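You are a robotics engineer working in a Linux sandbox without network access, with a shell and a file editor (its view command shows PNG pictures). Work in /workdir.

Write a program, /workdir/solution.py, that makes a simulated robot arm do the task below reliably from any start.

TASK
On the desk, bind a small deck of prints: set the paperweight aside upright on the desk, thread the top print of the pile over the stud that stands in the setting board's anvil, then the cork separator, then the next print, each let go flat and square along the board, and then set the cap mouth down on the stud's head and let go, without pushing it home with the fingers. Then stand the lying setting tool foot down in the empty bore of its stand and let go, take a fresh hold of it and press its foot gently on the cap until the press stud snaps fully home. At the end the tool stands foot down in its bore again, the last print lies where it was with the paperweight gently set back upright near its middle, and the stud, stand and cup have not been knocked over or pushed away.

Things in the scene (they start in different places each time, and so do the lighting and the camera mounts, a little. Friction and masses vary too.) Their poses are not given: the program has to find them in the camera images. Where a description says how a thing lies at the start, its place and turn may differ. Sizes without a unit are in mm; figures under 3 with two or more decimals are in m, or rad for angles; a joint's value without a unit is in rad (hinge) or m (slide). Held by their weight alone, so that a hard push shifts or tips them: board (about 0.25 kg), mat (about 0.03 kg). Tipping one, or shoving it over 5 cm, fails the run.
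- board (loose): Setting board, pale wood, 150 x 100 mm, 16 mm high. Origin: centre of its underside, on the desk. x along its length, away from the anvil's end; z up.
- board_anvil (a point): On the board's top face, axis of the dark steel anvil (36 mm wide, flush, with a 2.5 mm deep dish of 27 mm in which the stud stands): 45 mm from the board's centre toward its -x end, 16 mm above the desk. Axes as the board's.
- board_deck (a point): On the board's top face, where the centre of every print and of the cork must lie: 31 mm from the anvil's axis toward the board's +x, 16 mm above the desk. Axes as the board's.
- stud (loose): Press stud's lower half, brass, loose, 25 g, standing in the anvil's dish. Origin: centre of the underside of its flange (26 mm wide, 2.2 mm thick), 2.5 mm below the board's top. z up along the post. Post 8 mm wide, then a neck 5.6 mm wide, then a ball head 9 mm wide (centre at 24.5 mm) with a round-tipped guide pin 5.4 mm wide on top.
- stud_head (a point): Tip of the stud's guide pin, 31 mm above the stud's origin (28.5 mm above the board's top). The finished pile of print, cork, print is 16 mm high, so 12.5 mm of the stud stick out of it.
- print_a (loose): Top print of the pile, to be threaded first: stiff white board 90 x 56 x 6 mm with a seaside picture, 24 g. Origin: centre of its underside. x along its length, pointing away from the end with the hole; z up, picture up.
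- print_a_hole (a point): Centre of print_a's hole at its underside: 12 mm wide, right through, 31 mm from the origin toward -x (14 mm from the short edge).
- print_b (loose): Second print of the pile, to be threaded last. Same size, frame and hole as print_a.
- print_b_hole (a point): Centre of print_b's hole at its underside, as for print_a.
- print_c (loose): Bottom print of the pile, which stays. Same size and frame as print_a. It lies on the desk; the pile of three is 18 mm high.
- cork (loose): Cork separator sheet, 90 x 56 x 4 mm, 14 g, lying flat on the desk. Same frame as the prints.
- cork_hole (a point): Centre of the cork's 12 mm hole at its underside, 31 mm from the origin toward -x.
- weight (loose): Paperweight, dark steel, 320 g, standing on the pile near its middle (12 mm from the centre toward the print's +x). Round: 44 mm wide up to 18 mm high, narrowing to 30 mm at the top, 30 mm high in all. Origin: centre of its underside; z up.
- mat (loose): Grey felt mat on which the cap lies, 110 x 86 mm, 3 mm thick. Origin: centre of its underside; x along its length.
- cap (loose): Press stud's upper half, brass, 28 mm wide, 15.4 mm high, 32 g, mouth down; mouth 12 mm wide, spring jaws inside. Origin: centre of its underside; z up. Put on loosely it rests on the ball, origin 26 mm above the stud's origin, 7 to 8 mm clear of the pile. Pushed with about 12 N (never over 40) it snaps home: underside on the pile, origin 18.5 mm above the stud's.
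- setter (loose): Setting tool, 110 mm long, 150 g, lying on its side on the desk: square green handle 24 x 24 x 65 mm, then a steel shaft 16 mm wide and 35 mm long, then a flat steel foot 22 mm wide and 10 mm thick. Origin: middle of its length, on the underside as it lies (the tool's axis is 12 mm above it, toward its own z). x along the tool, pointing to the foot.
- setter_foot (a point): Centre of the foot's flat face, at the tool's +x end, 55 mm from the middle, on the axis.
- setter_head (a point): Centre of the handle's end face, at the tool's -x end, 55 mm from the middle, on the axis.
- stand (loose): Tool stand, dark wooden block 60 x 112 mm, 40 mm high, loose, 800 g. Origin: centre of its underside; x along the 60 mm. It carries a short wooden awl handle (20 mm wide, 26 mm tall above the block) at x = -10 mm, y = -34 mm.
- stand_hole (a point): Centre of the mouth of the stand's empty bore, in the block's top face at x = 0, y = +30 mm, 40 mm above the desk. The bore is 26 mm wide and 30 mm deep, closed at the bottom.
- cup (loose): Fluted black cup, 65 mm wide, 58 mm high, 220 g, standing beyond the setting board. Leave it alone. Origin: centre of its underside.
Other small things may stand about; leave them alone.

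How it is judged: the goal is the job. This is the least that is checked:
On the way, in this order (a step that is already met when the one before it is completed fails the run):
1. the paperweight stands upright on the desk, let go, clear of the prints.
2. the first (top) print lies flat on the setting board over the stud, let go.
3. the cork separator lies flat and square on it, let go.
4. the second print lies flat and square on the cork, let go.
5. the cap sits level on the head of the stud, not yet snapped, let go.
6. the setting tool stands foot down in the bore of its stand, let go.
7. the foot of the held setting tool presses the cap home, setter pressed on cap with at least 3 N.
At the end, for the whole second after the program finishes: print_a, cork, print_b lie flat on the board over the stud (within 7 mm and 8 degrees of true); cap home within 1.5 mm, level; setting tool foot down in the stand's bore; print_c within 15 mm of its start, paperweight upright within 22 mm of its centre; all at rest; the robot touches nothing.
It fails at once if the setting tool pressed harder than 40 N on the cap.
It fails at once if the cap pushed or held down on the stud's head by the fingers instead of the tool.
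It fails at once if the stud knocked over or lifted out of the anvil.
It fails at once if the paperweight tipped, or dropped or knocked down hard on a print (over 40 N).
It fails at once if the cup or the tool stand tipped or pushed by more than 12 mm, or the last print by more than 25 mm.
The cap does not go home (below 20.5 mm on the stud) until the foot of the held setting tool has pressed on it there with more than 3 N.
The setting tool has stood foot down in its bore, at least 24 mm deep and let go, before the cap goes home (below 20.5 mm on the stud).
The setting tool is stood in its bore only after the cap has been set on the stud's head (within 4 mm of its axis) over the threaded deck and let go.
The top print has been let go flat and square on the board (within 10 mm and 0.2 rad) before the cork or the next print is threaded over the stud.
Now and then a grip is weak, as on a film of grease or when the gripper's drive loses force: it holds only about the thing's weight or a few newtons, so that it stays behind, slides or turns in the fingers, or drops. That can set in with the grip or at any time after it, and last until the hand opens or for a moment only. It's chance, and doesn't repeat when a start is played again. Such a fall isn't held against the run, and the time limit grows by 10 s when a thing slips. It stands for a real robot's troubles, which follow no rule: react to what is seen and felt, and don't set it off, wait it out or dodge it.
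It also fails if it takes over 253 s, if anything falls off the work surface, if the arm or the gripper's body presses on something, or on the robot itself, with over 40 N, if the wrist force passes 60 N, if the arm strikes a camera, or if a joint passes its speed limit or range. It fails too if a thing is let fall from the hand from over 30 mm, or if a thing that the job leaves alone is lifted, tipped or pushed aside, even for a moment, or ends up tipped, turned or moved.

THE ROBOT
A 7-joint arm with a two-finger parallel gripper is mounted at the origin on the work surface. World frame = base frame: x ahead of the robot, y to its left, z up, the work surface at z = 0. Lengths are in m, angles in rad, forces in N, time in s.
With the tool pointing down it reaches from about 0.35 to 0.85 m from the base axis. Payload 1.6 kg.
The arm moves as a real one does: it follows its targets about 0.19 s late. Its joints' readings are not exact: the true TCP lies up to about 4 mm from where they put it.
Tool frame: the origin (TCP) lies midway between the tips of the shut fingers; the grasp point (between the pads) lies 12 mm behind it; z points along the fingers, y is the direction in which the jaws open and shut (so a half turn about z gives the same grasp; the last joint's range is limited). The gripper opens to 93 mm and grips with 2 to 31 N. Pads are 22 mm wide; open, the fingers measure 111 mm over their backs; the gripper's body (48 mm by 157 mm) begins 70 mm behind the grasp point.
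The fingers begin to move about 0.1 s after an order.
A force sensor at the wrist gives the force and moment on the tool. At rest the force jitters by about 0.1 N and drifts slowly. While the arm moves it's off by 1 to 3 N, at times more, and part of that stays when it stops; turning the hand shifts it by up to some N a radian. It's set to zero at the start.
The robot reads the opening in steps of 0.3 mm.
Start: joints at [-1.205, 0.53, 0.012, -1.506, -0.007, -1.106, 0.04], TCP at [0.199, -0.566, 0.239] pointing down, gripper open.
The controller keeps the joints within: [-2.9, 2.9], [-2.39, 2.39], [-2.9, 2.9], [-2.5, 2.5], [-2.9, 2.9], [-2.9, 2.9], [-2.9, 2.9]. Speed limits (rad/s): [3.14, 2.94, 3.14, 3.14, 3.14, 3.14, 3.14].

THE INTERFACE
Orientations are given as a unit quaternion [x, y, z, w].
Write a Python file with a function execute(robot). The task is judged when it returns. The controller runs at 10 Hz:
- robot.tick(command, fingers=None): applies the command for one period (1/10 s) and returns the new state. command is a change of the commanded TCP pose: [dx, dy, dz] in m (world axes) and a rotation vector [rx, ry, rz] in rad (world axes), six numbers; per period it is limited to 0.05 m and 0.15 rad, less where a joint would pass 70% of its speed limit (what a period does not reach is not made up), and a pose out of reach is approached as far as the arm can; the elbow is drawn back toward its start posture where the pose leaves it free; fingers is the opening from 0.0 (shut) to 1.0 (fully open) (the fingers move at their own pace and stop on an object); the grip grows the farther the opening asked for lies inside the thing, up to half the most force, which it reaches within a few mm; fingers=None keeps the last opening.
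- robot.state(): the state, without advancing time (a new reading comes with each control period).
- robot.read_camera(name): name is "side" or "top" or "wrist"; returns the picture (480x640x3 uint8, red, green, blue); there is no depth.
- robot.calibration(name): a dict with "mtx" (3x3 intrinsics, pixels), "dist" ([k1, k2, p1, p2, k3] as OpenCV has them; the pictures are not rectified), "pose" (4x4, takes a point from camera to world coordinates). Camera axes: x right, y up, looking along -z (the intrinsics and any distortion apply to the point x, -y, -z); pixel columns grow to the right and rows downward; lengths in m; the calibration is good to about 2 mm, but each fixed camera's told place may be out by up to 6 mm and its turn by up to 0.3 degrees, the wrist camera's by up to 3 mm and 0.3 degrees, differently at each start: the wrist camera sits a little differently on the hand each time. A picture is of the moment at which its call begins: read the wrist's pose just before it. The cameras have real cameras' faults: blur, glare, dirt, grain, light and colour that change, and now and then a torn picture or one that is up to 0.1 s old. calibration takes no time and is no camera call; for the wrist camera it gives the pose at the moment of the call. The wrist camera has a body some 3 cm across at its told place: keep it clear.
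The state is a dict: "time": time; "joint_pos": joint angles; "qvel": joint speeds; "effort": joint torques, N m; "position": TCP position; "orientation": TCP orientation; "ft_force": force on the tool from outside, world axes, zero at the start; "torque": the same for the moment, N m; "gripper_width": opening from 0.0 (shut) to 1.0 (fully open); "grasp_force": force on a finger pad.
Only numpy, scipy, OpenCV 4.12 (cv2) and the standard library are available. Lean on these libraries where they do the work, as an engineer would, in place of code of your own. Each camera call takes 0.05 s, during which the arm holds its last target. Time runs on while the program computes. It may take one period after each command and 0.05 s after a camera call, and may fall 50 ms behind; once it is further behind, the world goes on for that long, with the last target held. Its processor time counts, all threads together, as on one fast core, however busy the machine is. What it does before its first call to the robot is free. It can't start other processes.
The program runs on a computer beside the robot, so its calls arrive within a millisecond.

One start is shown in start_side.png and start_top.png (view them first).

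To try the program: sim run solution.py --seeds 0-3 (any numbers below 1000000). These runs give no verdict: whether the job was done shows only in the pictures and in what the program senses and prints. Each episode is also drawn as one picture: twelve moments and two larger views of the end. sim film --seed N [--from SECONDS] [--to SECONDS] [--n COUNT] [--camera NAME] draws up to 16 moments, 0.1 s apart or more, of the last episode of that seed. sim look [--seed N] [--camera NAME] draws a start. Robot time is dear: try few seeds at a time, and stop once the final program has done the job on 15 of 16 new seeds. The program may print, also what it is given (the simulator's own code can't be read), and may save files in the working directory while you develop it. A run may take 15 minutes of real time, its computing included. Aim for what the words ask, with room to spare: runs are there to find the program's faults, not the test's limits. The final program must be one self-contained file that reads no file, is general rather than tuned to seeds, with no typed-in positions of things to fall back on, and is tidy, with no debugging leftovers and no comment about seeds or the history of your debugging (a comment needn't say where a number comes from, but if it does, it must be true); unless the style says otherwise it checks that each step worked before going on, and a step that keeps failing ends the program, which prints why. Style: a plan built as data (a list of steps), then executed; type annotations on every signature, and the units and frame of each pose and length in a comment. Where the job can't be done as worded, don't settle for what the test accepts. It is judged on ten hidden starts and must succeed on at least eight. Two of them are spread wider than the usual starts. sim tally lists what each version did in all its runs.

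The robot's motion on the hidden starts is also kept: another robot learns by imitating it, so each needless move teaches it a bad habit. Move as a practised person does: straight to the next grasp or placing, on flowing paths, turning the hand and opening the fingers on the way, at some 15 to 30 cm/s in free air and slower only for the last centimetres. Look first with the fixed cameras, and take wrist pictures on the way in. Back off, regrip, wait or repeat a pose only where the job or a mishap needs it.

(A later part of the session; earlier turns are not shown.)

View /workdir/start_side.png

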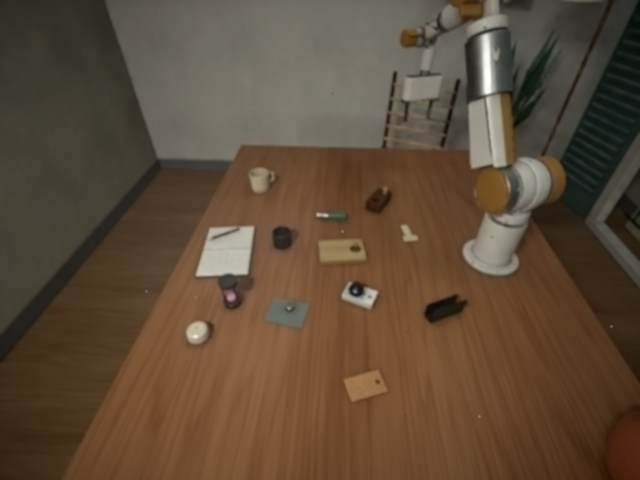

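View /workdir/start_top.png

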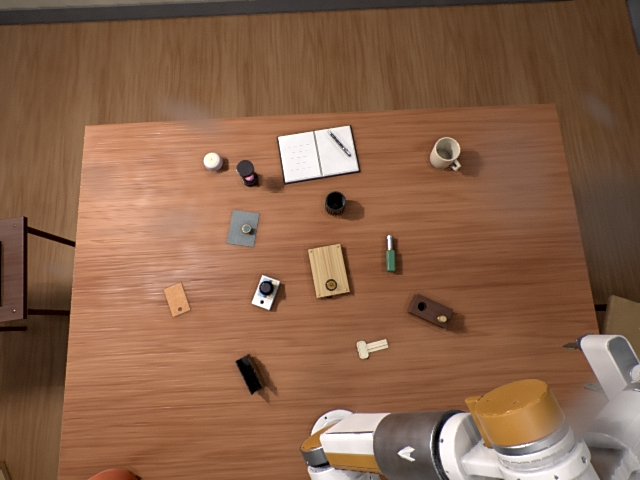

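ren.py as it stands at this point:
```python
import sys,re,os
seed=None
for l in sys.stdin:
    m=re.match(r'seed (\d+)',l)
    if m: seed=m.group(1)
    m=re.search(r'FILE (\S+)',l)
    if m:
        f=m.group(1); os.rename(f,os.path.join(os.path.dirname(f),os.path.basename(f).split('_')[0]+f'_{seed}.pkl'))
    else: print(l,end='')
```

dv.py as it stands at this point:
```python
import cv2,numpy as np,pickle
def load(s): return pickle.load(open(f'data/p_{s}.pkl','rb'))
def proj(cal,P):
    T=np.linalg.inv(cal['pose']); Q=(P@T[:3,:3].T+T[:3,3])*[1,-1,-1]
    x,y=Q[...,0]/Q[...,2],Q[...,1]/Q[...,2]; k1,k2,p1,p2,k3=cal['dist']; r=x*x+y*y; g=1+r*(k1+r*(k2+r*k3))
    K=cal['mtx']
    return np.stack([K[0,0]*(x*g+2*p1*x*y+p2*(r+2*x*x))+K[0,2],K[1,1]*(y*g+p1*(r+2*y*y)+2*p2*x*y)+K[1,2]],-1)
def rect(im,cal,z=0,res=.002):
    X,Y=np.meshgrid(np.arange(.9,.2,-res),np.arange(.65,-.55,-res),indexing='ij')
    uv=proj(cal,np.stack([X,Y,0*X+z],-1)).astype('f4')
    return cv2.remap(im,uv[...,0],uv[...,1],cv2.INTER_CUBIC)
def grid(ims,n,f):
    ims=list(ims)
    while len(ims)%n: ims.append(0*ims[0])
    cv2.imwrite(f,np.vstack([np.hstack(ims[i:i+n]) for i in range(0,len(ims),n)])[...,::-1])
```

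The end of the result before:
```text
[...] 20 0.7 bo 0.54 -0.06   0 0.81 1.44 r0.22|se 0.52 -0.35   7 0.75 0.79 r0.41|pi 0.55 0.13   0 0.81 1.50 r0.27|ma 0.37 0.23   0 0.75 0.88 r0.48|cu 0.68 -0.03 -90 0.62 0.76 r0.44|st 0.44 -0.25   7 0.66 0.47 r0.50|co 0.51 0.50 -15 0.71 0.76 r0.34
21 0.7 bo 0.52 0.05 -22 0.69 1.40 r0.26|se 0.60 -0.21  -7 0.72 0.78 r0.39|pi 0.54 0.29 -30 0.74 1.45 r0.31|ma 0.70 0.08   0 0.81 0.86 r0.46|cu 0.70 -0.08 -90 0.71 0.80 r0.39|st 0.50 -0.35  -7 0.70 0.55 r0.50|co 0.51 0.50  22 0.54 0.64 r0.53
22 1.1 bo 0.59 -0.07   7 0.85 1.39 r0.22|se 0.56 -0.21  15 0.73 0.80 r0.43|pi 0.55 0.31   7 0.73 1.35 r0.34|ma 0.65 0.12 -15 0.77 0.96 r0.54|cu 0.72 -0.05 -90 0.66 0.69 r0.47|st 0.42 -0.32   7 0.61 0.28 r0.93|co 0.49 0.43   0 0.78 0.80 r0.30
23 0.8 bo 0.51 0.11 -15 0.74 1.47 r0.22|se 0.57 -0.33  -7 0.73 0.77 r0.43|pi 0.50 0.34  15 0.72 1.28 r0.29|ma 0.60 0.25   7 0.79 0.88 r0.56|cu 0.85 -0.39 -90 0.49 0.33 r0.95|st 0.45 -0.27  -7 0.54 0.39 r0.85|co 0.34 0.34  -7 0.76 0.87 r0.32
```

```bash
cd /workdir; cat > probe2.py <<'E'
import numpy as np, pickle, time
from scipy.spatial.transform import Rotation as R, Slerp
def down(yaw,pitch=0): return R.from_euler('z',yaw)*R.from_euler('y',-pitch)*R.from_euler('x',np.pi)
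def execute(robot):
    s=robot.state(); cur=[np.array(s['position']),R.from_quat(s['orientation'])]; log=[];pics=[]
    def tick(p,r,f=None):
        s=robot.tick(np.r_[p-cur[0],(r*cur[1].inv()).as_rotvec()],f); cur[:]=p,r
        log.append((p.copy(),r.as_quat(),s)); return s
    def go(p,r,f=None,v=.25,hold=5):
        p=np.array(p,float);p0,r0=cur; T=max(np.linalg.norm(p-p0)/v*1.5,(r*r0.inv()).magnitude()/.9*1.5,.4);n=int(T*10)+1
        sl=Slerp([0,1],R.concatenate([r0,r]))
        for i in range(1,n+1):
            u=i/n;u=u*u*(3-2*u);tick(p0+(p-p0)*u,sl(u),f)
        for i in range(hold): tick(p,r,f)
    def pic(n):
        s=robot.state();c=robot.calibration('wrist');pics.append((n,s,c,robot.read_camera('wrist')))
    def at(x,y,yaw,dx,z): yaw=np.radians(yaw); return [x+dx*np.cos(yaw),y+dx*np.sin(yaw),z],down(yaw)
    pic('start')
    go(*at(.61,.32,-7,-.015,.13));pic('pile1')
    go(*at(.61,.32,-7,-.015,.07));pic('pile2')
    go(*at(.69,.13,-7,-.015,.08));pic('cork1')
    go(*at(.69,.13,-7,-.015,.03),f=.85);pic('cork2')
    go(*at(.69,.13,-7,-.015,.008),f=.85)
    f0=robot.state()['ft_force'][2]
    for i in range(30):
        s=tick(cur[0]-[0,0,.0006],cur[1])
        print(round(cur[0][2]*1e3,2),round(s['position'][2]*1e3,2),np.round(s['ft_force'],2))
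        if s['ft_force'][2]-f0>8:break
    for i in range(4):
        s=tick(*cur);print(round(cur[0][2]*1e3,2),round(s['position'][2]*1e3,2),np.round(s['ft_force'],2))
    pic('cork3')
    go(*at(.69,.13,-7,-.015,.08),hold=0)
    go(*at(.43,.18,0,-.02,.08),f=.6);pic('cap1')
    go(*at(.43,.18,0,-.00,.035));pic('cap2')
    go(*at(.43,.18,0,-.00,.08),hold=0)
    go(*at(.47,-.02,22,-.04,.11),f=1);pic('board1')
    go(*at(.47,-.02,22,-.045,.06));pic('board2')
    go(*at(.47,-.02,22,-.045,.12),hold=0)
    go(*at(.62,-.12,30,-.02,.12));pic('setter1')
    go(at(.62,-.12,30,-.07,.07)[0],down(np.radians(30),.8),f=.6);pic('setter2')
    go(*at(.45,-.30,-15,-.02,.14),f=1);pic('stand1')
    go([.46,-.30,.18],down(np.radians(-30),-.77));pic('stand2')
    f=f'/workdir/data/q_{time.time_ns()}.pkl'
    pickle.dump((log,pics),open(f,'wb')); print('FILE',f)
E
time sim run probe2.py --seeds 1 | python3 ren.py
python3 -c "
from dv import *
log,pics=pickle.load(open('data/q_1.pkl','rb'))
grid([p[3] for p in pics[1:7]],3,'m.png');grid([p[3] for p in pics[7:]],3,'m2.png')
np.set_printoptions(precision=4,suppress=True,linewidth=200)
for p,q,s in log[:90]: print('%.2f'%s['time'],p,(s['position']-p)*1e3,s['ft_force'].round(1),s['joint_pos'].round(2))
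"
```

View /workdir/m.png

View /workdir/m2.png

```text
seed 1: ran (29.9 s)
  peaks (forces smoothed over 0.04 s; joint_speed as a share of its limit): {'wrist_N': 12.11, 'joint_speed': 0.47}
  printed:
    7.4 8.18 [0.53 0.41 0.12]
    6.8 7.73 [ 0.44  0.29 -0.08]
    6.2 7.09 [ 0.44  0.67 -0.2 ]
    5.6 6.48 [0.13 0.2  0.17]
    5.0 6.07 [-0.46  0.38  2.27]
    4.4 5.84 [-1.09  0.25  4.29]
    3.8 5.54 [-1.97  0.34  6.79]
    3.2 5.32 [-2.81  0.52  9.52]
    3.2 5.13 [-3.23 -0.07 11.13]
    3.2 4.99 [-3.67 -0.29 11.93]
    3.2 4.89 [-3.58 -0.57 11.81]
    3.2 4.8 [-3.08 -0.71 10.99]
seed 1 drawn, picture: /workdir/pics/film_26_1.png
1 run
0.15 [ 0.1998 -0.5651  0.2384] [-0.3341 -0.7668  0.1246] [-0.  0. -0.] [-1.2   0.53  0.01 -1.51 -0.01 -1.11  0.04]
0.25 [ 0.2008 -0.5629  0.2381] [-1.2734 -3.0623  0.6542] [-0.1 -0.  -0.3] [-1.2   0.53  0.01 -1.51 -0.01 -1.11  0.04]
0.35 [ 0.2024 -0.5592  0.2377] [-2.2933 -5.7729  1.0842] [0.2 0.2 0.2] [-1.2   0.53  0.01 -1.51 -0.01 -1.1   0.04]
0.45 [ 0.2047 -0.5542  0.2371] [-3.3545 -7.7611  1.0761] [-0.1  0.3  0.3] [-1.2   0.52  0.01 -1.52 -0.01 -1.1   0.04]
0.55 [ 0.2075 -0.5478  0.2363] [-4.2536 -9.8682  1.2488] [0.2 0.3 0.3] [-1.19  0.52  0.01 -1.53 -0.01 -1.1   0.04]
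0.65 [ 0.2109 -0.5402  0.2354] [ -5.2269 -12.1039   1.5638] [ 0.2  0.4 -0.4] [-1.19  0.51  0.01 -1.54 -0.01 -1.09  0.04]
0.75 [ 0.2148 -0.5313  0.2343] [ -6.2789 -14.308    1.8675] [ 0.1  0.5 -1. ] [-1.18  0.5   0.01 -1.56 -0.01 -1.08  0.04]
0.85 [ 0.2193 -0.5213  0.2331] [ -7.2031 -16.4156   2.1266] [-0.2 -0.3  0. ] [-1.17  0.49  0.01 -1.58 -0.01 -1.07  0.04]
0.95 [ 0.2243 -0.5102  0.2317] [ -8.0701 -18.4589   2.3751] [ 0.   0.3 -0. ] [-1.15  0.48  0.01 -1.6  -0.01 -1.06  0.04]
1.05 [ 0.2297 -0.498   0.2302] [ -8.9129 -20.4285   2.6163] [-0.4 -0.2  0.4] [-1.14  0.47  0.01 -1.62 -0.01 -1.05  0.05]
1.15 [ 0.2356 -0.4848  0.2286] [ -9.7123 -22.3192   2.8515] [-0.5 -0.2 -1. ] [-1.12  0.46  0.01 -1.65 -0.01 -1.03  0.05]
1.25 [ 0.2419 -0.4706  0.2269] [-10.4707 -24.1195   3.0759] [0.2 0.  0.3] [-1.1   0.44  0.01 -1.68 -0.   -1.02  0.05]
1.35 [ 0.2486 -0.4556  0.225 ] [-11.2659 -25.8542   3.2934] [-0.1  0.1  0.2] [-1.08  0.43  0.01 -1.7  -0.   -1.01  0.06]
1.45 [ 0.2557 -0.4396  0.2231] [-12.1306 -27.5341   3.5083] [ 0.9  0.7 -0.4] [-1.06  0.42  0.01 -1.73 -0.   -0.99  0.06]
1.55 [ 0.2632 -0.4229  0.221 ] [-13.0425 -29.1481   3.7176] [0.  0.6 0. ] [-1.03  0.4   0.01 -1.76 -0.   -0.98  0.07]
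1.65 [ 0.271  -0.4054  0.2189] [-13.6064 -30.5504   3.905 ] [-0.3  0.9 -0.3] [-1.    0.39  0.01 -1.8  -0.   -0.96  0.08]
1.75 [ 0.2791 -0.3872  0.2167] [-14.02   -31.7979   4.071 ] [-0.2  0.3 -0.5] [-0.97  0.37  0.01 -1.83 -0.   -0.95  0.09]
1.85 [ 0.2875 -0.3684  0.2144] [-14.5448 -33.0557   4.2467] [0.6 0.5 1.4] [-0.94  0.35  0.02 -1.86 -0.01 -0.93  0.1 ]
1.95 [ 0.2961 -0.349   0.212 ] [-15.0335 -34.2242   4.4063] [ 0.9  0.7 -0.4] [-0.91  0.34  0.02 -1.89 -0.01 -0.91  0.12]
2.05 [ 0.305  -0.329   0.2095] [-15.4799 -35.2994   4.5551] [0.3 0.2 0. ] [-0.87  0.33  0.02 -1.92 -0.01 -0.9   0.14]
2.15 [ 0.3142 -0.3085  0.207 ] [-15.8853 -36.2813   4.6891] [ 0.4  1.3 -0.4] [-0.83  0.31  0.03 -1.94 -0.01 -0.88  0.16]
2.25 [ 0.3235 -0.2876  0.2045] [-16.2589 -37.1718   4.8083] [ 1.3  0.9 -0.5] [-0.79  0.3   0.03 -1.97 -0.01 -0.87  0.18]
2.35 [ 0.333  -0.2663  0.2019] [-16.5936 -37.9793   4.9178] [0.4 0.6 0.3] [-0.75  0.29  0.04 -1.99 -0.01 -0.86  0.2 ]
2.45 [ 0.3426 -0.2447  0.1992] [-16.8902 -38.697    5.0174] [ 0.2 -0.5  0.1] [-0.7   0.28  0.04 -2.02 -0.02 -0.84  0.23]
2.55 [ 0.3524 -0.2228  0.1966] [-17.1572 -39.3265   5.1002] [ 0.3  0.6 -0.5] [-0.66  0.27  0.05 -2.04 -0.02 -0.83  0.26]
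2.65 [ 0.3622 -0.2006  0.1939] [-17.3839 -39.8738   5.1745] [0.6 0.5 0.7] [-0.61  0.27  0.06 -2.06 -0.02 -0.82  0.29]
2.75 [ 0.3722 -0.1783  0.1911] [-17.5821 -40.3349   5.2357] [0.4 0.1 1. ] [-0.56  0.26  0.07 -2.07 -0.02 -0.81  0.32]
2.85 [ 0.3822 -0.1558  0.1884] [-17.743  -40.7102   5.2867] [0.7 0.1 0.1] [-0.51  0.26  0.08 -2.08 -0.03 -0.8   0.36]
2.95 [ 0.3923 -0.1333  0.1856] [-17.8199 -41.0177   5.6078] [-0.9 -0.2  0.4] [-0.46  0.26  0.09 -2.09 -0.03 -0.79  0.39]
3.05 [ 0.4023 -0.1107  0.1829] [-17.8323 -41.2431   5.9382] [ 0.2 -0.7 -0.6] [-0.41  0.26  0.1  -2.09 -0.04 -0.78  0.43]
3.15 [ 0.4124 -0.0882  0.1801] [-17.8764 -41.335    5.9731] [0.7 0.3 0.5] [-0.36  0.27  0.11 -2.1  -0.04 -0.78  0.47]
3.25 [ 0.4224 -0.0657  0.1774] [-18.8683 -41.112    5.4777] [ 0.8  1.  -0.8] [-0.31  0.28  0.12 -2.09 -0.05 -0.77  0.5 ]
3.35 [ 0.4323 -0.0434  0.1746] [-19.0928 -41.0376   5.3378] [-0.5 -0.3 -0.4] [-0.26  0.29  0.13 -2.09 -0.05 -0.77  0.54]
3.45 [ 0.4422 -0.0212  0.1719] [-18.9089 -40.9045   5.3706] [0.3 0.7 0.6] [-0.21  0.3   0.14 -2.08 -0.06 -0.76  0.57]
3.55 [0.452  0.0007 0.1693] [-18.7825 -40.6478   5.3434] [ 0.2  0.9 -0.5] [-0.16  0.32  0.14 -2.07 -0.06 -0.76  0.6 ]
3.65 [0.4616 0.0223 0.1666] [-18.411  -40.2646   5.2908] [ 0.1  0.6 -1. ] [-0.11  0.33  0.15 -2.05 -0.07 -0.76  0.63]
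3.75 [0.4711 0.0436 0.164 ] [-18.0805 -39.7579   5.2349] [ 1.5  0.8 -0.3] [-0.07  0.35  0.16 -2.03 -0.08 -0.77  0.65]
3.85 [0.4804 0.0645 0.1614] [-17.8308 -39.1544   5.1549] [ 0.8  0.8 -0.7] [-0.03  0.37  0.16 -2.01 -0.08 -0.77  0.68]
3.95 [0.4895 0.085  0.1589] [-17.5363 -38.4367   5.0578] [-1.   0.2 -1.8] [ 0.01  0.39  0.17 -1.98 -0.09 -0.77  0.7 ]
4.05 [0.4984 0.1049 0.1565] [-17.1913 -37.6144   4.9514] [0.4 1.2 0.3] [ 0.05  0.41  0.17 -1.96 -0.1  -0.78  0.72]
4.15 [0.5071 0.1244 0.1541] [-16.8089 -36.6861   4.8302] [0.6 0.2 0.4] [ 0.09  0.43  0.18 -1.93 -0.1  -0.79  0.74]
4.25 [0.5155 0.1432 0.1518] [-16.3851 -35.6531   4.6924] [ 0.1 -0.2 -0.3] [ 0.12  0.45  0.18 -1.9  -0.11 -0.8   0.75]
4.35 [0.5236 0.1614 0.1496] [-15.9191 -34.5204   4.5405] [0.7 0.4 0.4] [ 0.15  0.48  0.18 -1.87 -0.12 -0.81  0.76]
4.45 [0.5314 0.1789 0.1475] [-15.4091 -33.2848   4.3747] [0.1 0.3 0.4] [ 0.18  0.5   0.19 -1.83 -0.12 -0.82  0.77]
4.55 [0.5389 0.1956 0.1454] [-14.8588 -31.9538   4.1949] [1.5 1.  0.7] [ 0.21  0.52  0.19 -1.8  -0.13 -0.83  0.78]
4.65 [0.546  0.2115 0.1435] [-14.2684 -30.5265   4.001 ] [1.  0.  0.1] [ 0.23  0.54  0.19 -1.77 -0.13 -0.85  0.78]
4.75 [0.5527 0.2266 0.1416] [-13.6325 -29.0009   3.7953] [0.7 0.7 0.6] [ 0.26  0.56  0.19 -1.73 -0.14 -0.86  0.79]
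4.85 [0.559  0.2408 0.1399] [-12.9574 -27.3834   3.5743] [0.8 0.4 0.3] [ 0.28  0.58  0.2  -1.7  -0.14 -0.87  0.79]
4.95 [0.5649 0.254  0.1383] [-12.2397 -25.6679   3.3394] [-0.2 -0.  -0.4] [ 0.3   0.6   0.2  -1.67 -0.14 -0.89  0.79]
5.05 [0.5703 0.2662 0.1368] [-11.4781 -23.8623   3.0937] [-0.5  0.5 -0.1] [ 0.31  0.62  0.2  -1.63 -0.15 -0.9   0.79]
5.15 [0.5753 0.2773 0.1354] [-10.6765 -21.9612   2.8344] [0.3 0.4 0.4] [ 0.33  0.64  0.2  -1.6  -0.15 -0.91  0.79]
5.25 [0.5797 0.2873 0.1342] [ -9.8175 -19.9901   2.5796] [ 0.1  1.1 -0.9] [ 0.34  0.66  0.2  -1.57 -0.15 -0.93  0.79]
5.35 [0.5837 0.2962 0.1331] [ -8.5133 -17.784    2.3801] [ 0.2 -0.3  0.1] [ 0.36  0.68  0.2  -1.54 -0.16 -0.94  0.79]
5.45 [0.5871 0.3038 0.1322] [ -7.1979 -15.5085   2.0057] [ 0.5  0.6 -0.2] [ 0.37  0.69  0.2  -1.51 -0.16 -0.95  0.78]
5.55 [0.5899 0.3101 0.1314] [ -6.1418 -13.0852   1.5764] [0.8 0.6 0.2] [ 0.38  0.7   0.2  -1.49 -0.16 -0.96  0.78]
5.65 [0.5921 0.3152 0.1308] [ -5.2266 -10.2722   1.2392] [ 0.6  1.  -0.8] [ 0.39  0.72  0.2  -1.47 -0.16 -0.97  0.78]
5.75 [0.5938 0.3188 0.1304] [-3.9981 -8.0548  0.9921] [ 0.6  1.3 -0.1] [ 0.4   0.73  0.2  -1.45 -0.16 -0.98  0.77]
5.85 [0.5948 0.3211 0.1301] [-2.6169 -6.0361  0.7471] [ 0.2  0.5 -0.1] [ 0.41  0.73  0.2  -1.44 -0.16 -0.99  0.77]
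5.95 [0.5951 0.3218 0.13  ] [-1.5009 -3.4786  0.4161] [-0.2  1.  -0.3] [ 0.41  0.74  0.19 -1.43 -0.16 -0.99  0.77]
6.05 [0.5951 0.3218 0.13  ] [-0.684  -1.528   0.1836] [0.6 0.5 0.2] [ 0.42  0.74  0.19 -1.42 -0.15 -0.99  0.76]
6.15 [0.5951 0.3218 0.13  ] [-0.3106 -0.7465  0.1641] [ 0.2  0.8 -0.1] [ 0.42  0.74  0.18 -1.42 -0.15 -1.    0.76]
6.25 [0.5951 0.3218 0.13  ] [-0.1355 -0.4833  0.2571] [-0.   0.9  0.1] [ 0.42  0.75  0.18 -1.41 -0.15 -1.    0.76]
6.35 [0.5951 0.3218 0.13  ] [-0.0515 -0.3296  0.2848] [-0.2  0.7 -0.3] [ 0.43  0.75  0.17 -1.41 -0.14 -1.    0.75]
6.45 [0.5951 0.3218 0.13  ] [-0.0435 -0.2209  0.2125] [-0.1  0.8 -0.1] [ 0.43  0.75  0.17 -1.41 -0.14 -1.    0.75]
6.60 [0.5951 0.3218 0.1238] [-0.1062 -0.226   6.1354] [0.2 0.7 0. ] [ 0.43  0.75  0.16 -1.41 -0.13 -1.    0.75]
6.70 [0.5951 0.3218 0.1089] [ 0.8297  0.4198 18.6381] [-0.5 -0.1  0.9] [ 0.43  0.75  0.16 -1.41 -0.13 -0.99  0.75]
6.80 [0.5951 0.3218 0.0911] [ 1.4345  0.7081 27.816 ] [ 0.3  1.1 -0.2] [ 0.44  0.76  0.15 -1.41 -0.13 -0.97  0.74]
6.90 [0.5951 0.3218 0.0762] [ 0.6067  0.2322 27.5853] [ 0.5  0.6 -0.4] [ 0.44  0.78  0.15 -1.42 -0.13 -0.95  0.74]
7.00 [0.5951 0.3218 0.07  ] [-0.4418 -0.2795 17.4462] [ 0.3  0.4 -0.4] [ 0.45  0.8   0.14 -1.43 -0.13 -0.92  0.74]
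7.10 [0.5951 0.3218 0.07  ] [-1.1057 -0.5773  5.7474] [-0.2  0.9 -0.3] [ 0.45  0.82  0.14 -1.44 -0.13 -0.9   0.74]
7.20 [0.5951 0.3218 0.07  ] [-0.8489 -0.4179  1.2429] [ 0.   0.5 -0.4] [ 0.45  0.82  0.13 -1.44 -0.12 -0.89  0.74]
7.30 [0.5951 0.3218 0.07  ] [-0.2426 -0.1186  0.9249] [ 0.1  0.5 -0.1] [ 0.45  0.82  0.13 -1.44 -0.12 -0.89  0.74]
7.40 [0.5951 0.3218 0.07  ] [-0.1767 -0.1017  0.9642] [0.2 0.5 0.2] [ 0.46  0.82  0.12 -1.44 -0.12 -0.89  0.74]
7.50 [0.5951 0.3218 0.07  ] [-0.34   -0.2044  0.8064] [-0.1  0.7  0.3] [ 0.46  0.82  0.12 -1.44 -0.11 -0.89  0.73]
7.65 [0.5965 0.3186 0.0702] [-1.486   2.9513  0.1931] [0.2 0.5 0.1] [ 0.46  0.82  0.12 -1.44 -0.11 -0.89  0.73]
7.75 [0.6002 0.3097 0.0706] [-4.8541 10.9021 -0.4426] [0.2 0.5 0.6] [ 0.46  0.82  0.11 -1.44 -0.11 -0.89  0.73]
7.85 [0.6059 0.2961 0.0714] [-8.281  19.9438 -1.1349] [-0.4  1.7 -0.1] [ 0.45  0.82  0.11 -1.44 -0.11 -0.89  0.72]
7.95 [0.6132 0.2789 0.0723] [-10.7722  26.9957  -1.6816] [1.  1.1 0.6] [ 0.44  0.82  0.11 -1.44 -0.1  -0.89  0.7 ]
8.05 [0.6215 0.2591 0.0733] [-13.0023  31.9133  -1.8979] [-0.7  1.8 -0.7] [ 0.41  0.82  0.11 -1.44 -0.1  -0.89  0.67]
8.15 [0.6305 0.2378 0.0744] [-14.2895  35.5179  -1.809 ] [0.5 0.4 0.1] [ 0.39  0.82  0.11 -1.44 -0.1  -0.89  0.65]
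8.25 [0.6397 0.2159 0.0756] [-15.3539  37.4197  -1.9633] [-0.6  1.1  0.1] [ 0.36  0.82  0.11 -1.44 -0.1  -0.89  0.61]
8.35 [0.6487 0.1945 0.0767] [-16.1578  37.4559  -2.3379] [-0.8  0.8 -0.1] [ 0.32  0.82  0.1  -1.44 -0.1  -0.89  0.58]
8.45 [0.6571 0.1747 0.0777] [-15.3394  35.9457  -1.6949] [ 1.   0.8 -0.2] [ 0.29  0.82  0.1  -1.43 -0.1  -0.89  0.55]
8.55 [0.6643 0.1575 0.0786] [-13.733   32.4345  -1.0485] [0.  1.1 0.3] [ 0.26  0.82  0.1  -1.43 -0.1  -0.9   0.51]
8.65 [0.67   0.1439 0.0794] [-11.5941  26.884   -0.785 ] [0.2 0.5 0. ] [ 0.23  0.82  0.1  -1.42 -0.1  -0.91  0.48]
8.75 [0.6738 0.135  0.0798] [-8.6537 19.8198 -0.6374] [0.6 0.5 0.1] [ 0.2   0.83  0.1  -1.41 -0.1  -0.91  0.46]
8.85 [0.6751 0.1318 0.08  ] [-5.0229 11.3322 -0.5202] [0.7 0.1 0.3] [ 0.18  0.83  0.1  -1.4  -0.1  -0.92  0.44]
8.95 [0.6751 0.1318 0.08  ] [-2.1667  4.79   -0.4   ] [ 0.2  0.5 -0.4] [ 0.17  0.83  0.1  -1.39 -0.1  -0.92  0.43]
9.05 [0.6751 0.1318 0.08  ] [-1.0329  2.4865 -0.2653] [ 0.8  0.6 -0.1] [ 0.17  0.83  0.1  -1.39 -0.1  -0.93  0.42]
9.15 [0.6751 0.1318 0.08  ] [-0.6186  1.5794 -0.0522] [0.5 0.4 0.4] [ 0.17  0.83  0.1  -1.39 -0.09 -0.93  0.42]

real	0m30.183s
user	0m0.063s
sys	0m0.011s
```

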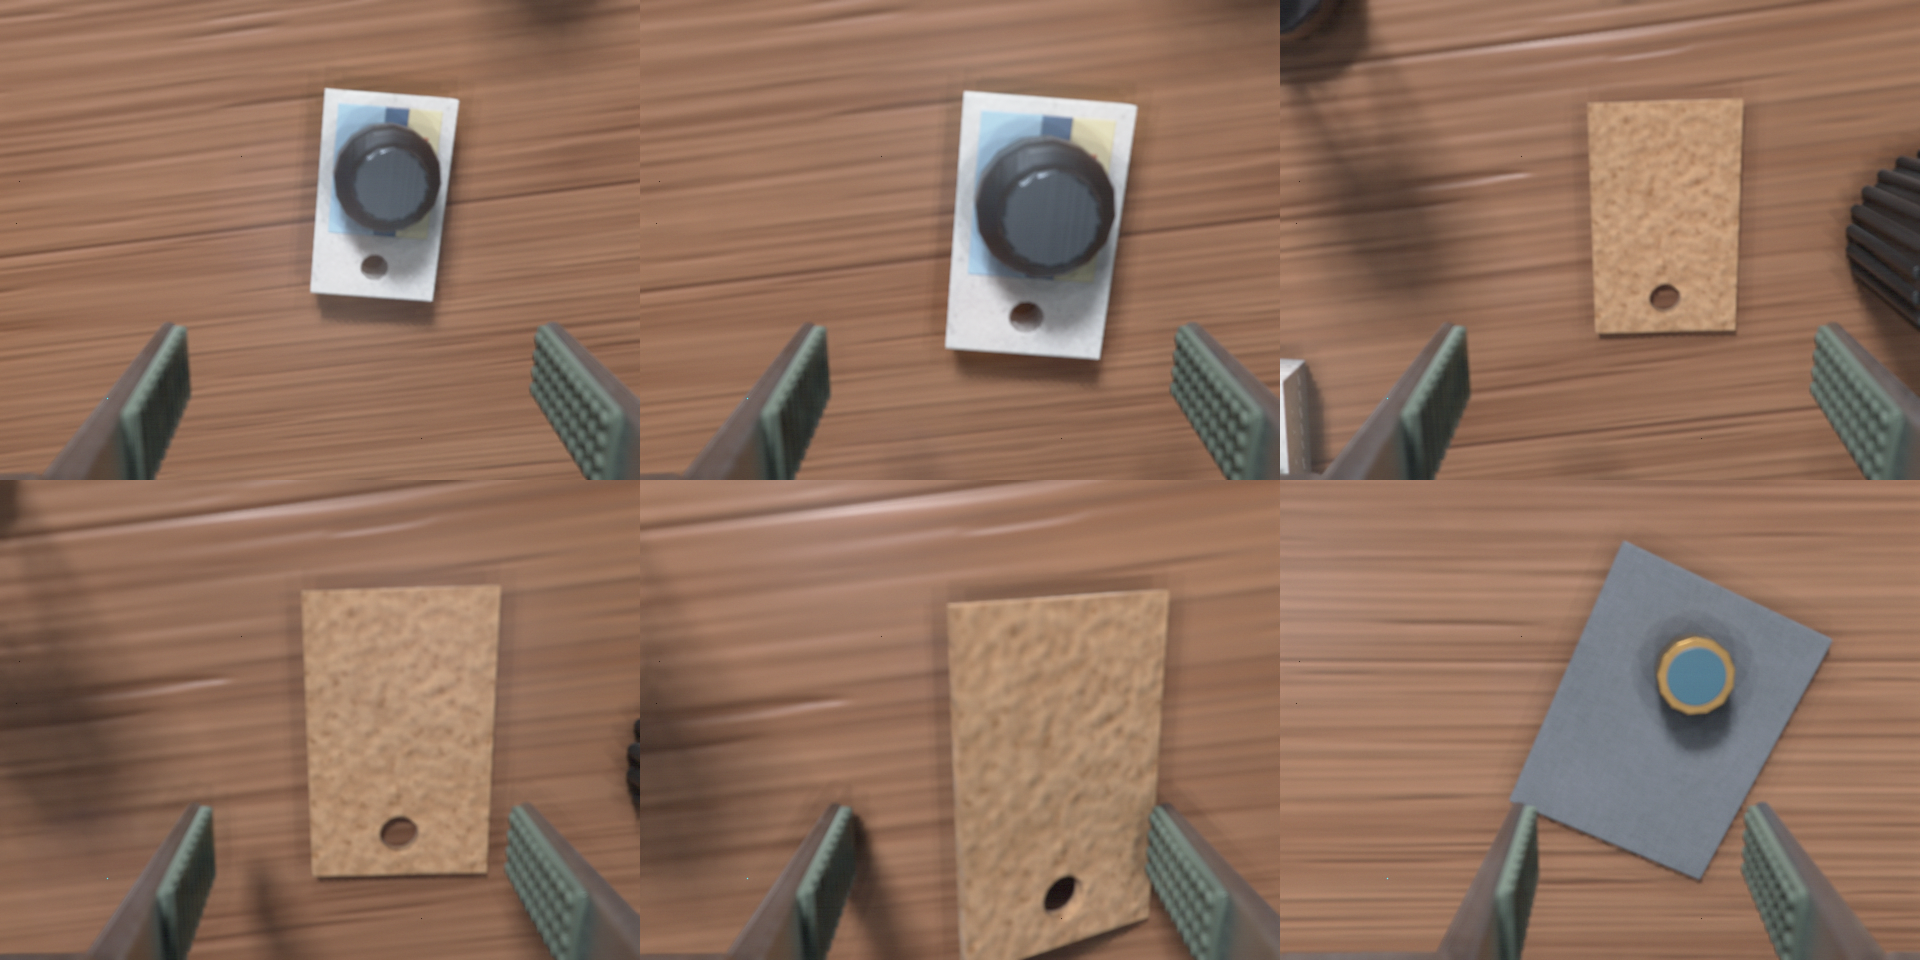

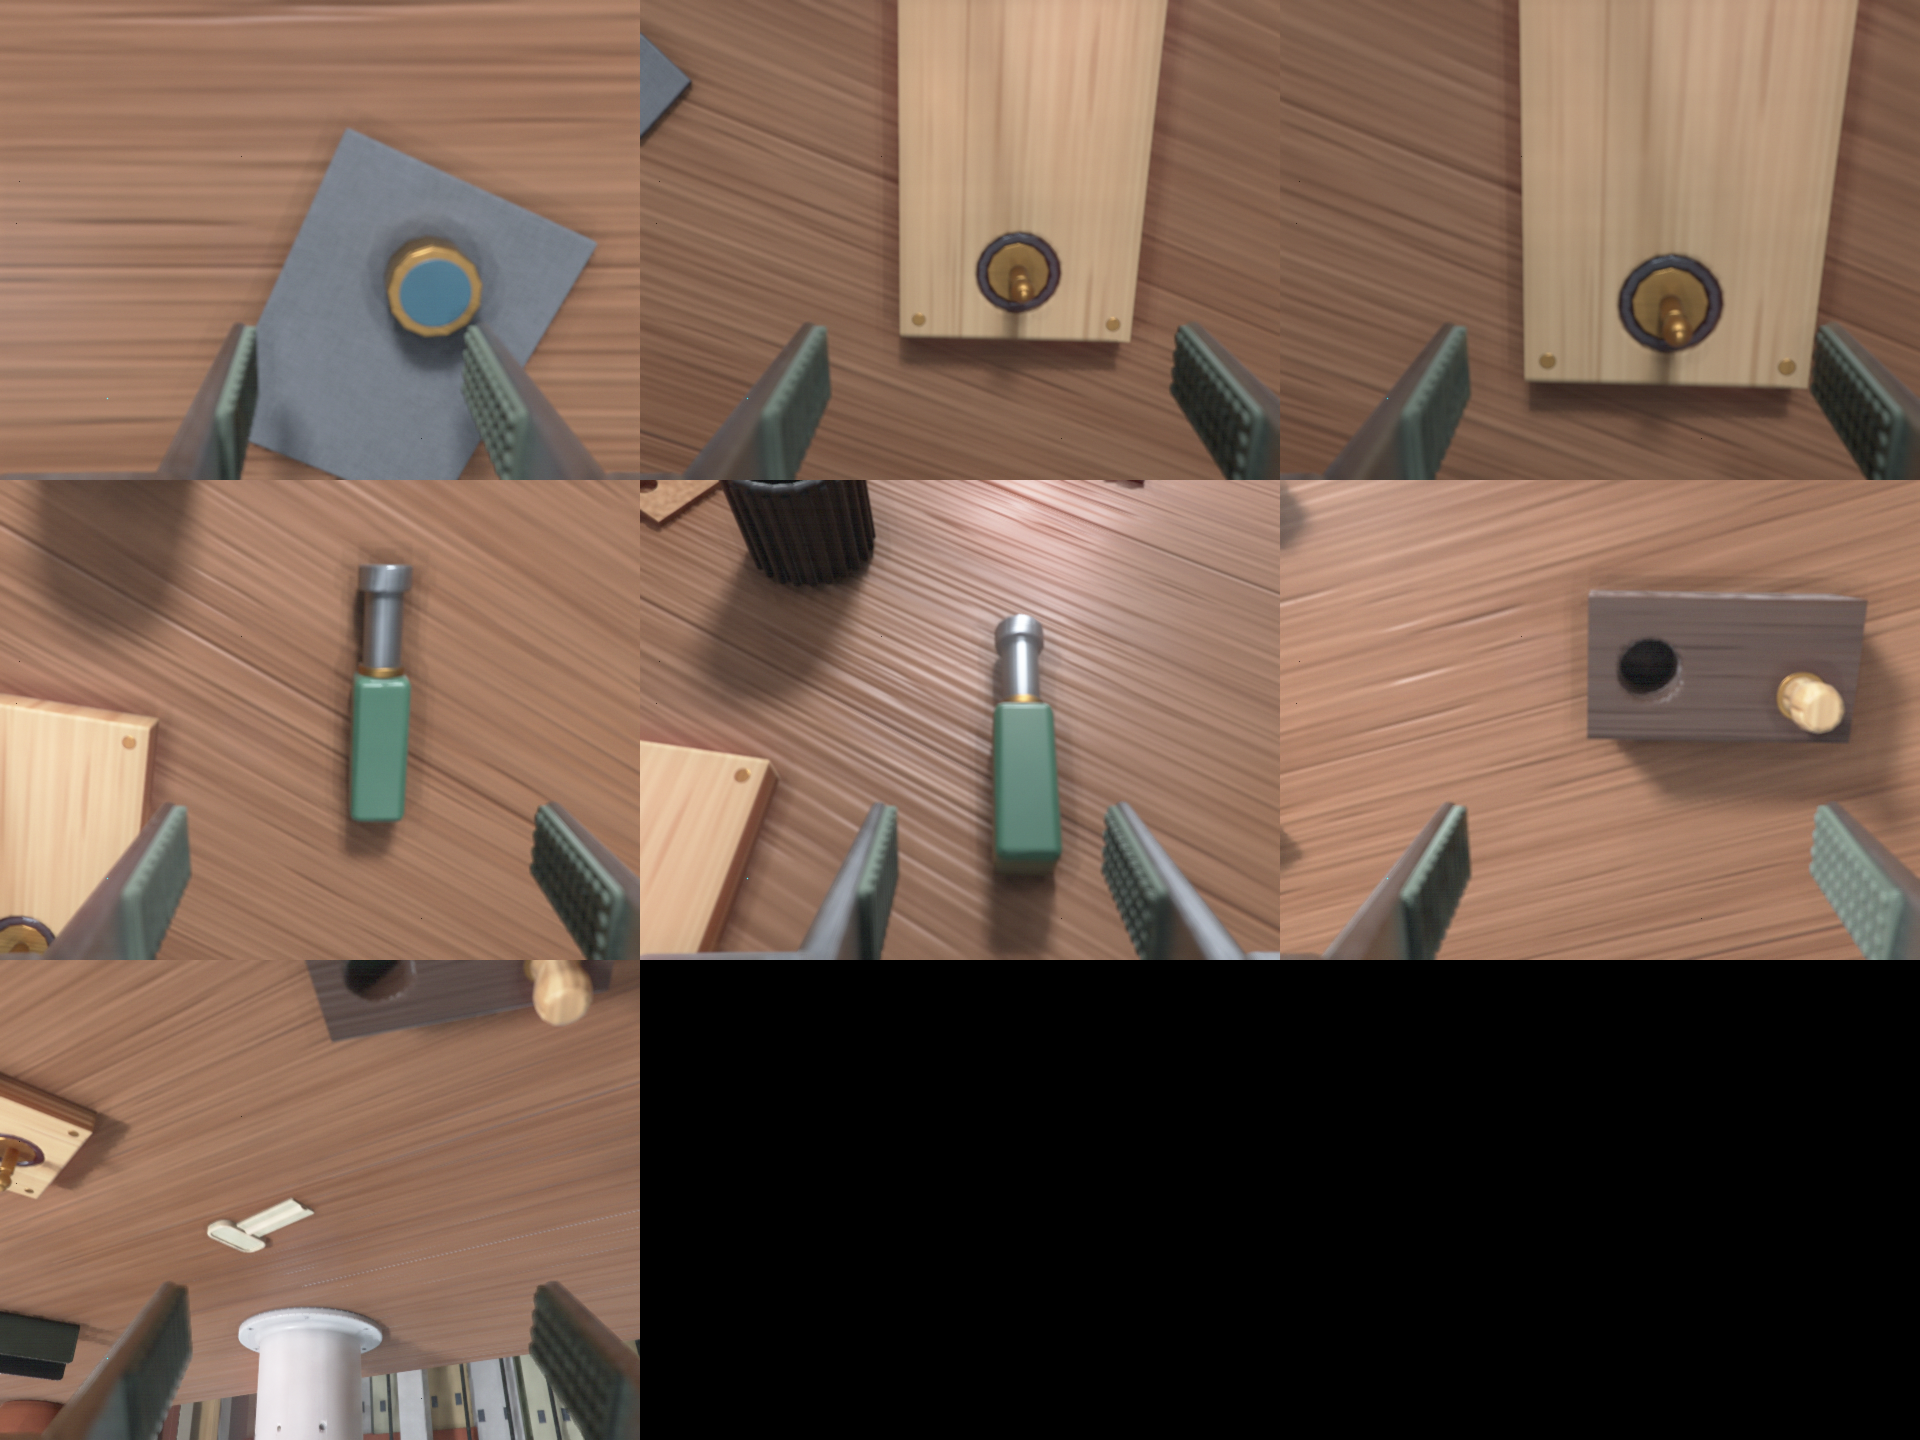

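```bash
cd /workdir; python3 -c "
from dv import *
from scipy.spatial.transform import Rotation as R
from scipy.optimize import least_squares
log,pics=pickle.load(open('data/q_1.pkl','rb'))
P={p[0]:p for p in pics}
def z(n,u,v,h=80): return cv2.resize(P[n][3][v-h:v+h,u-h:u+h],(640,640),interpolation=cv2.INTER_CUBIC)
grid([z('cap2',435,290,64),z('board2',390,305,64),z('setter1',385,150,80),z('stand1',370,190,64),z('cork1',150,395,80),z('cork1',560,395,80)],3,'m.png')
def fk(q,L):
    T=np.eye(3);p=np.array([0,0,L[0]]);
    for ax,a,l,o in zip('zyzyzyz',q*[1,1,1,-1,1,-1,1],[0,0,L[1],0,L[2],0,L[3]],[0,0,L[4],0,L[5],0,L[6]]):
        T=T@R.from_euler(ax,a).as_matrix();p=p+T@[o,0,l]
    return p,T
S=[l[2] for l in log[::5]]
r=least_squares(lambda L:np.concatenate([fk(s['joint_pos'],L)[0]-s['position'] for s in S]),[.3,.4,.4,.3,0,0,0]);print(r.x.round(4),abs(r.fun).max())
print(fk(S[9]['joint_pos'],r.x)[1].T@R.from_quat(S[9]['orientation']).as_matrix())
for p in pics: print(p[0],p[1]['joint_pos'].round(2),p[1]['ft_force'].round(1),p[1]['gripper_width'])
print([round(l[2]['gripper_width'],3) for l in log[95:125]])
"
```

View /workdir/m.png

View /workdir/pics/film_26_1.png

```text
[ 2.410e-01  5.200e-01  3.776e-01  3.214e-01 -2.490e-02 -2.840e-02
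 -5.000e-04] 0.04220321907554822
[[-1.00000000e+00 -8.66237453e-17  2.22535322e-18]
 [-1.65057231e-16 -1.00000000e+00 -4.78128193e-17]
 [-2.32551558e-16  1.24122640e-16  1.00000000e+00]]
start [-1.2   0.53  0.01 -1.51 -0.01 -1.11  0.04] [0. 0. 0.] 0.99826217549882
pile1 [ 0.43  0.75  0.17 -1.41 -0.14 -1.    0.75] [-0.1  0.8 -0.1] 0.99826217549882
pile2 [ 0.46  0.82  0.12 -1.44 -0.11 -0.89  0.73] [-0.1  0.7  0.3] 0.99826217549882
cork1 [ 0.17  0.83  0.1  -1.39 -0.09 -0.93  0.41] [0.1 0.8 0.1] 0.99826217549882
cork2 [ 0.18  0.9   0.08 -1.4  -0.08 -0.84  0.4 ] [0.6 0.6 0.1] 0.8497318172066081
cork3 [ 0.19  0.94  0.06 -1.4  -0.07 -0.8   0.39] [-3.1 -0.7 11. ] 0.8497318172066081
cap1 [ 0.49  0.54 -0.04 -2.07  0.04 -0.53  0.42] [ 0.5  0.7 -0.2] 0.6010298219266252
cap2 [ 0.47  0.64 -0.04 -2.04  0.06 -0.45  0.38] [0.3 0.5 0.1] 0.6010298219266252
board1 [-0.03  0.45 -0.   -2.1   0.   -0.59 -0.42] [0.4 0.6 0.1] 0.99826217549882
board2 [-0.01  0.55 -0.03 -2.14  0.04 -0.45 -0.46] [0.1 0.7 0. ] 0.99826217549882
setter1 [-0.2   0.68  0.03 -1.58 -0.03 -0.88 -0.68] [0.2 0.8 0.1] 0.99826217549882
setter2 [-1.3   0.83  1.03 -2.19  0.58 -0.04 -1.7 ] [-0.4  0.7  0.2] 0.6010298219266252
stand1 [-0.45  0.56 -0.16 -1.8   0.12 -0.79 -0.41] [ 0.4  0.6 -0.1] 0.99826217549882
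stand2 [-0.54  0.96  0.01 -1.07 -0.01 -1.88 -0.01] [ 0.4 -0.  -0.5] 0.99826217549882
[0.85, 0.85, 0.85, 0.85, 0.85, 0.85, 0.85, 0.85, 0.85, 0.85, 0.85, 0.85, 0.85, 0.85, 0.85, 0.85, 0.85, 0.85, 0.85, 0.85, 0.85, 0.85, 0.85, 0.85, 0.85, 0.85, 0.85, 0.85, 0.85, 0.85]
```

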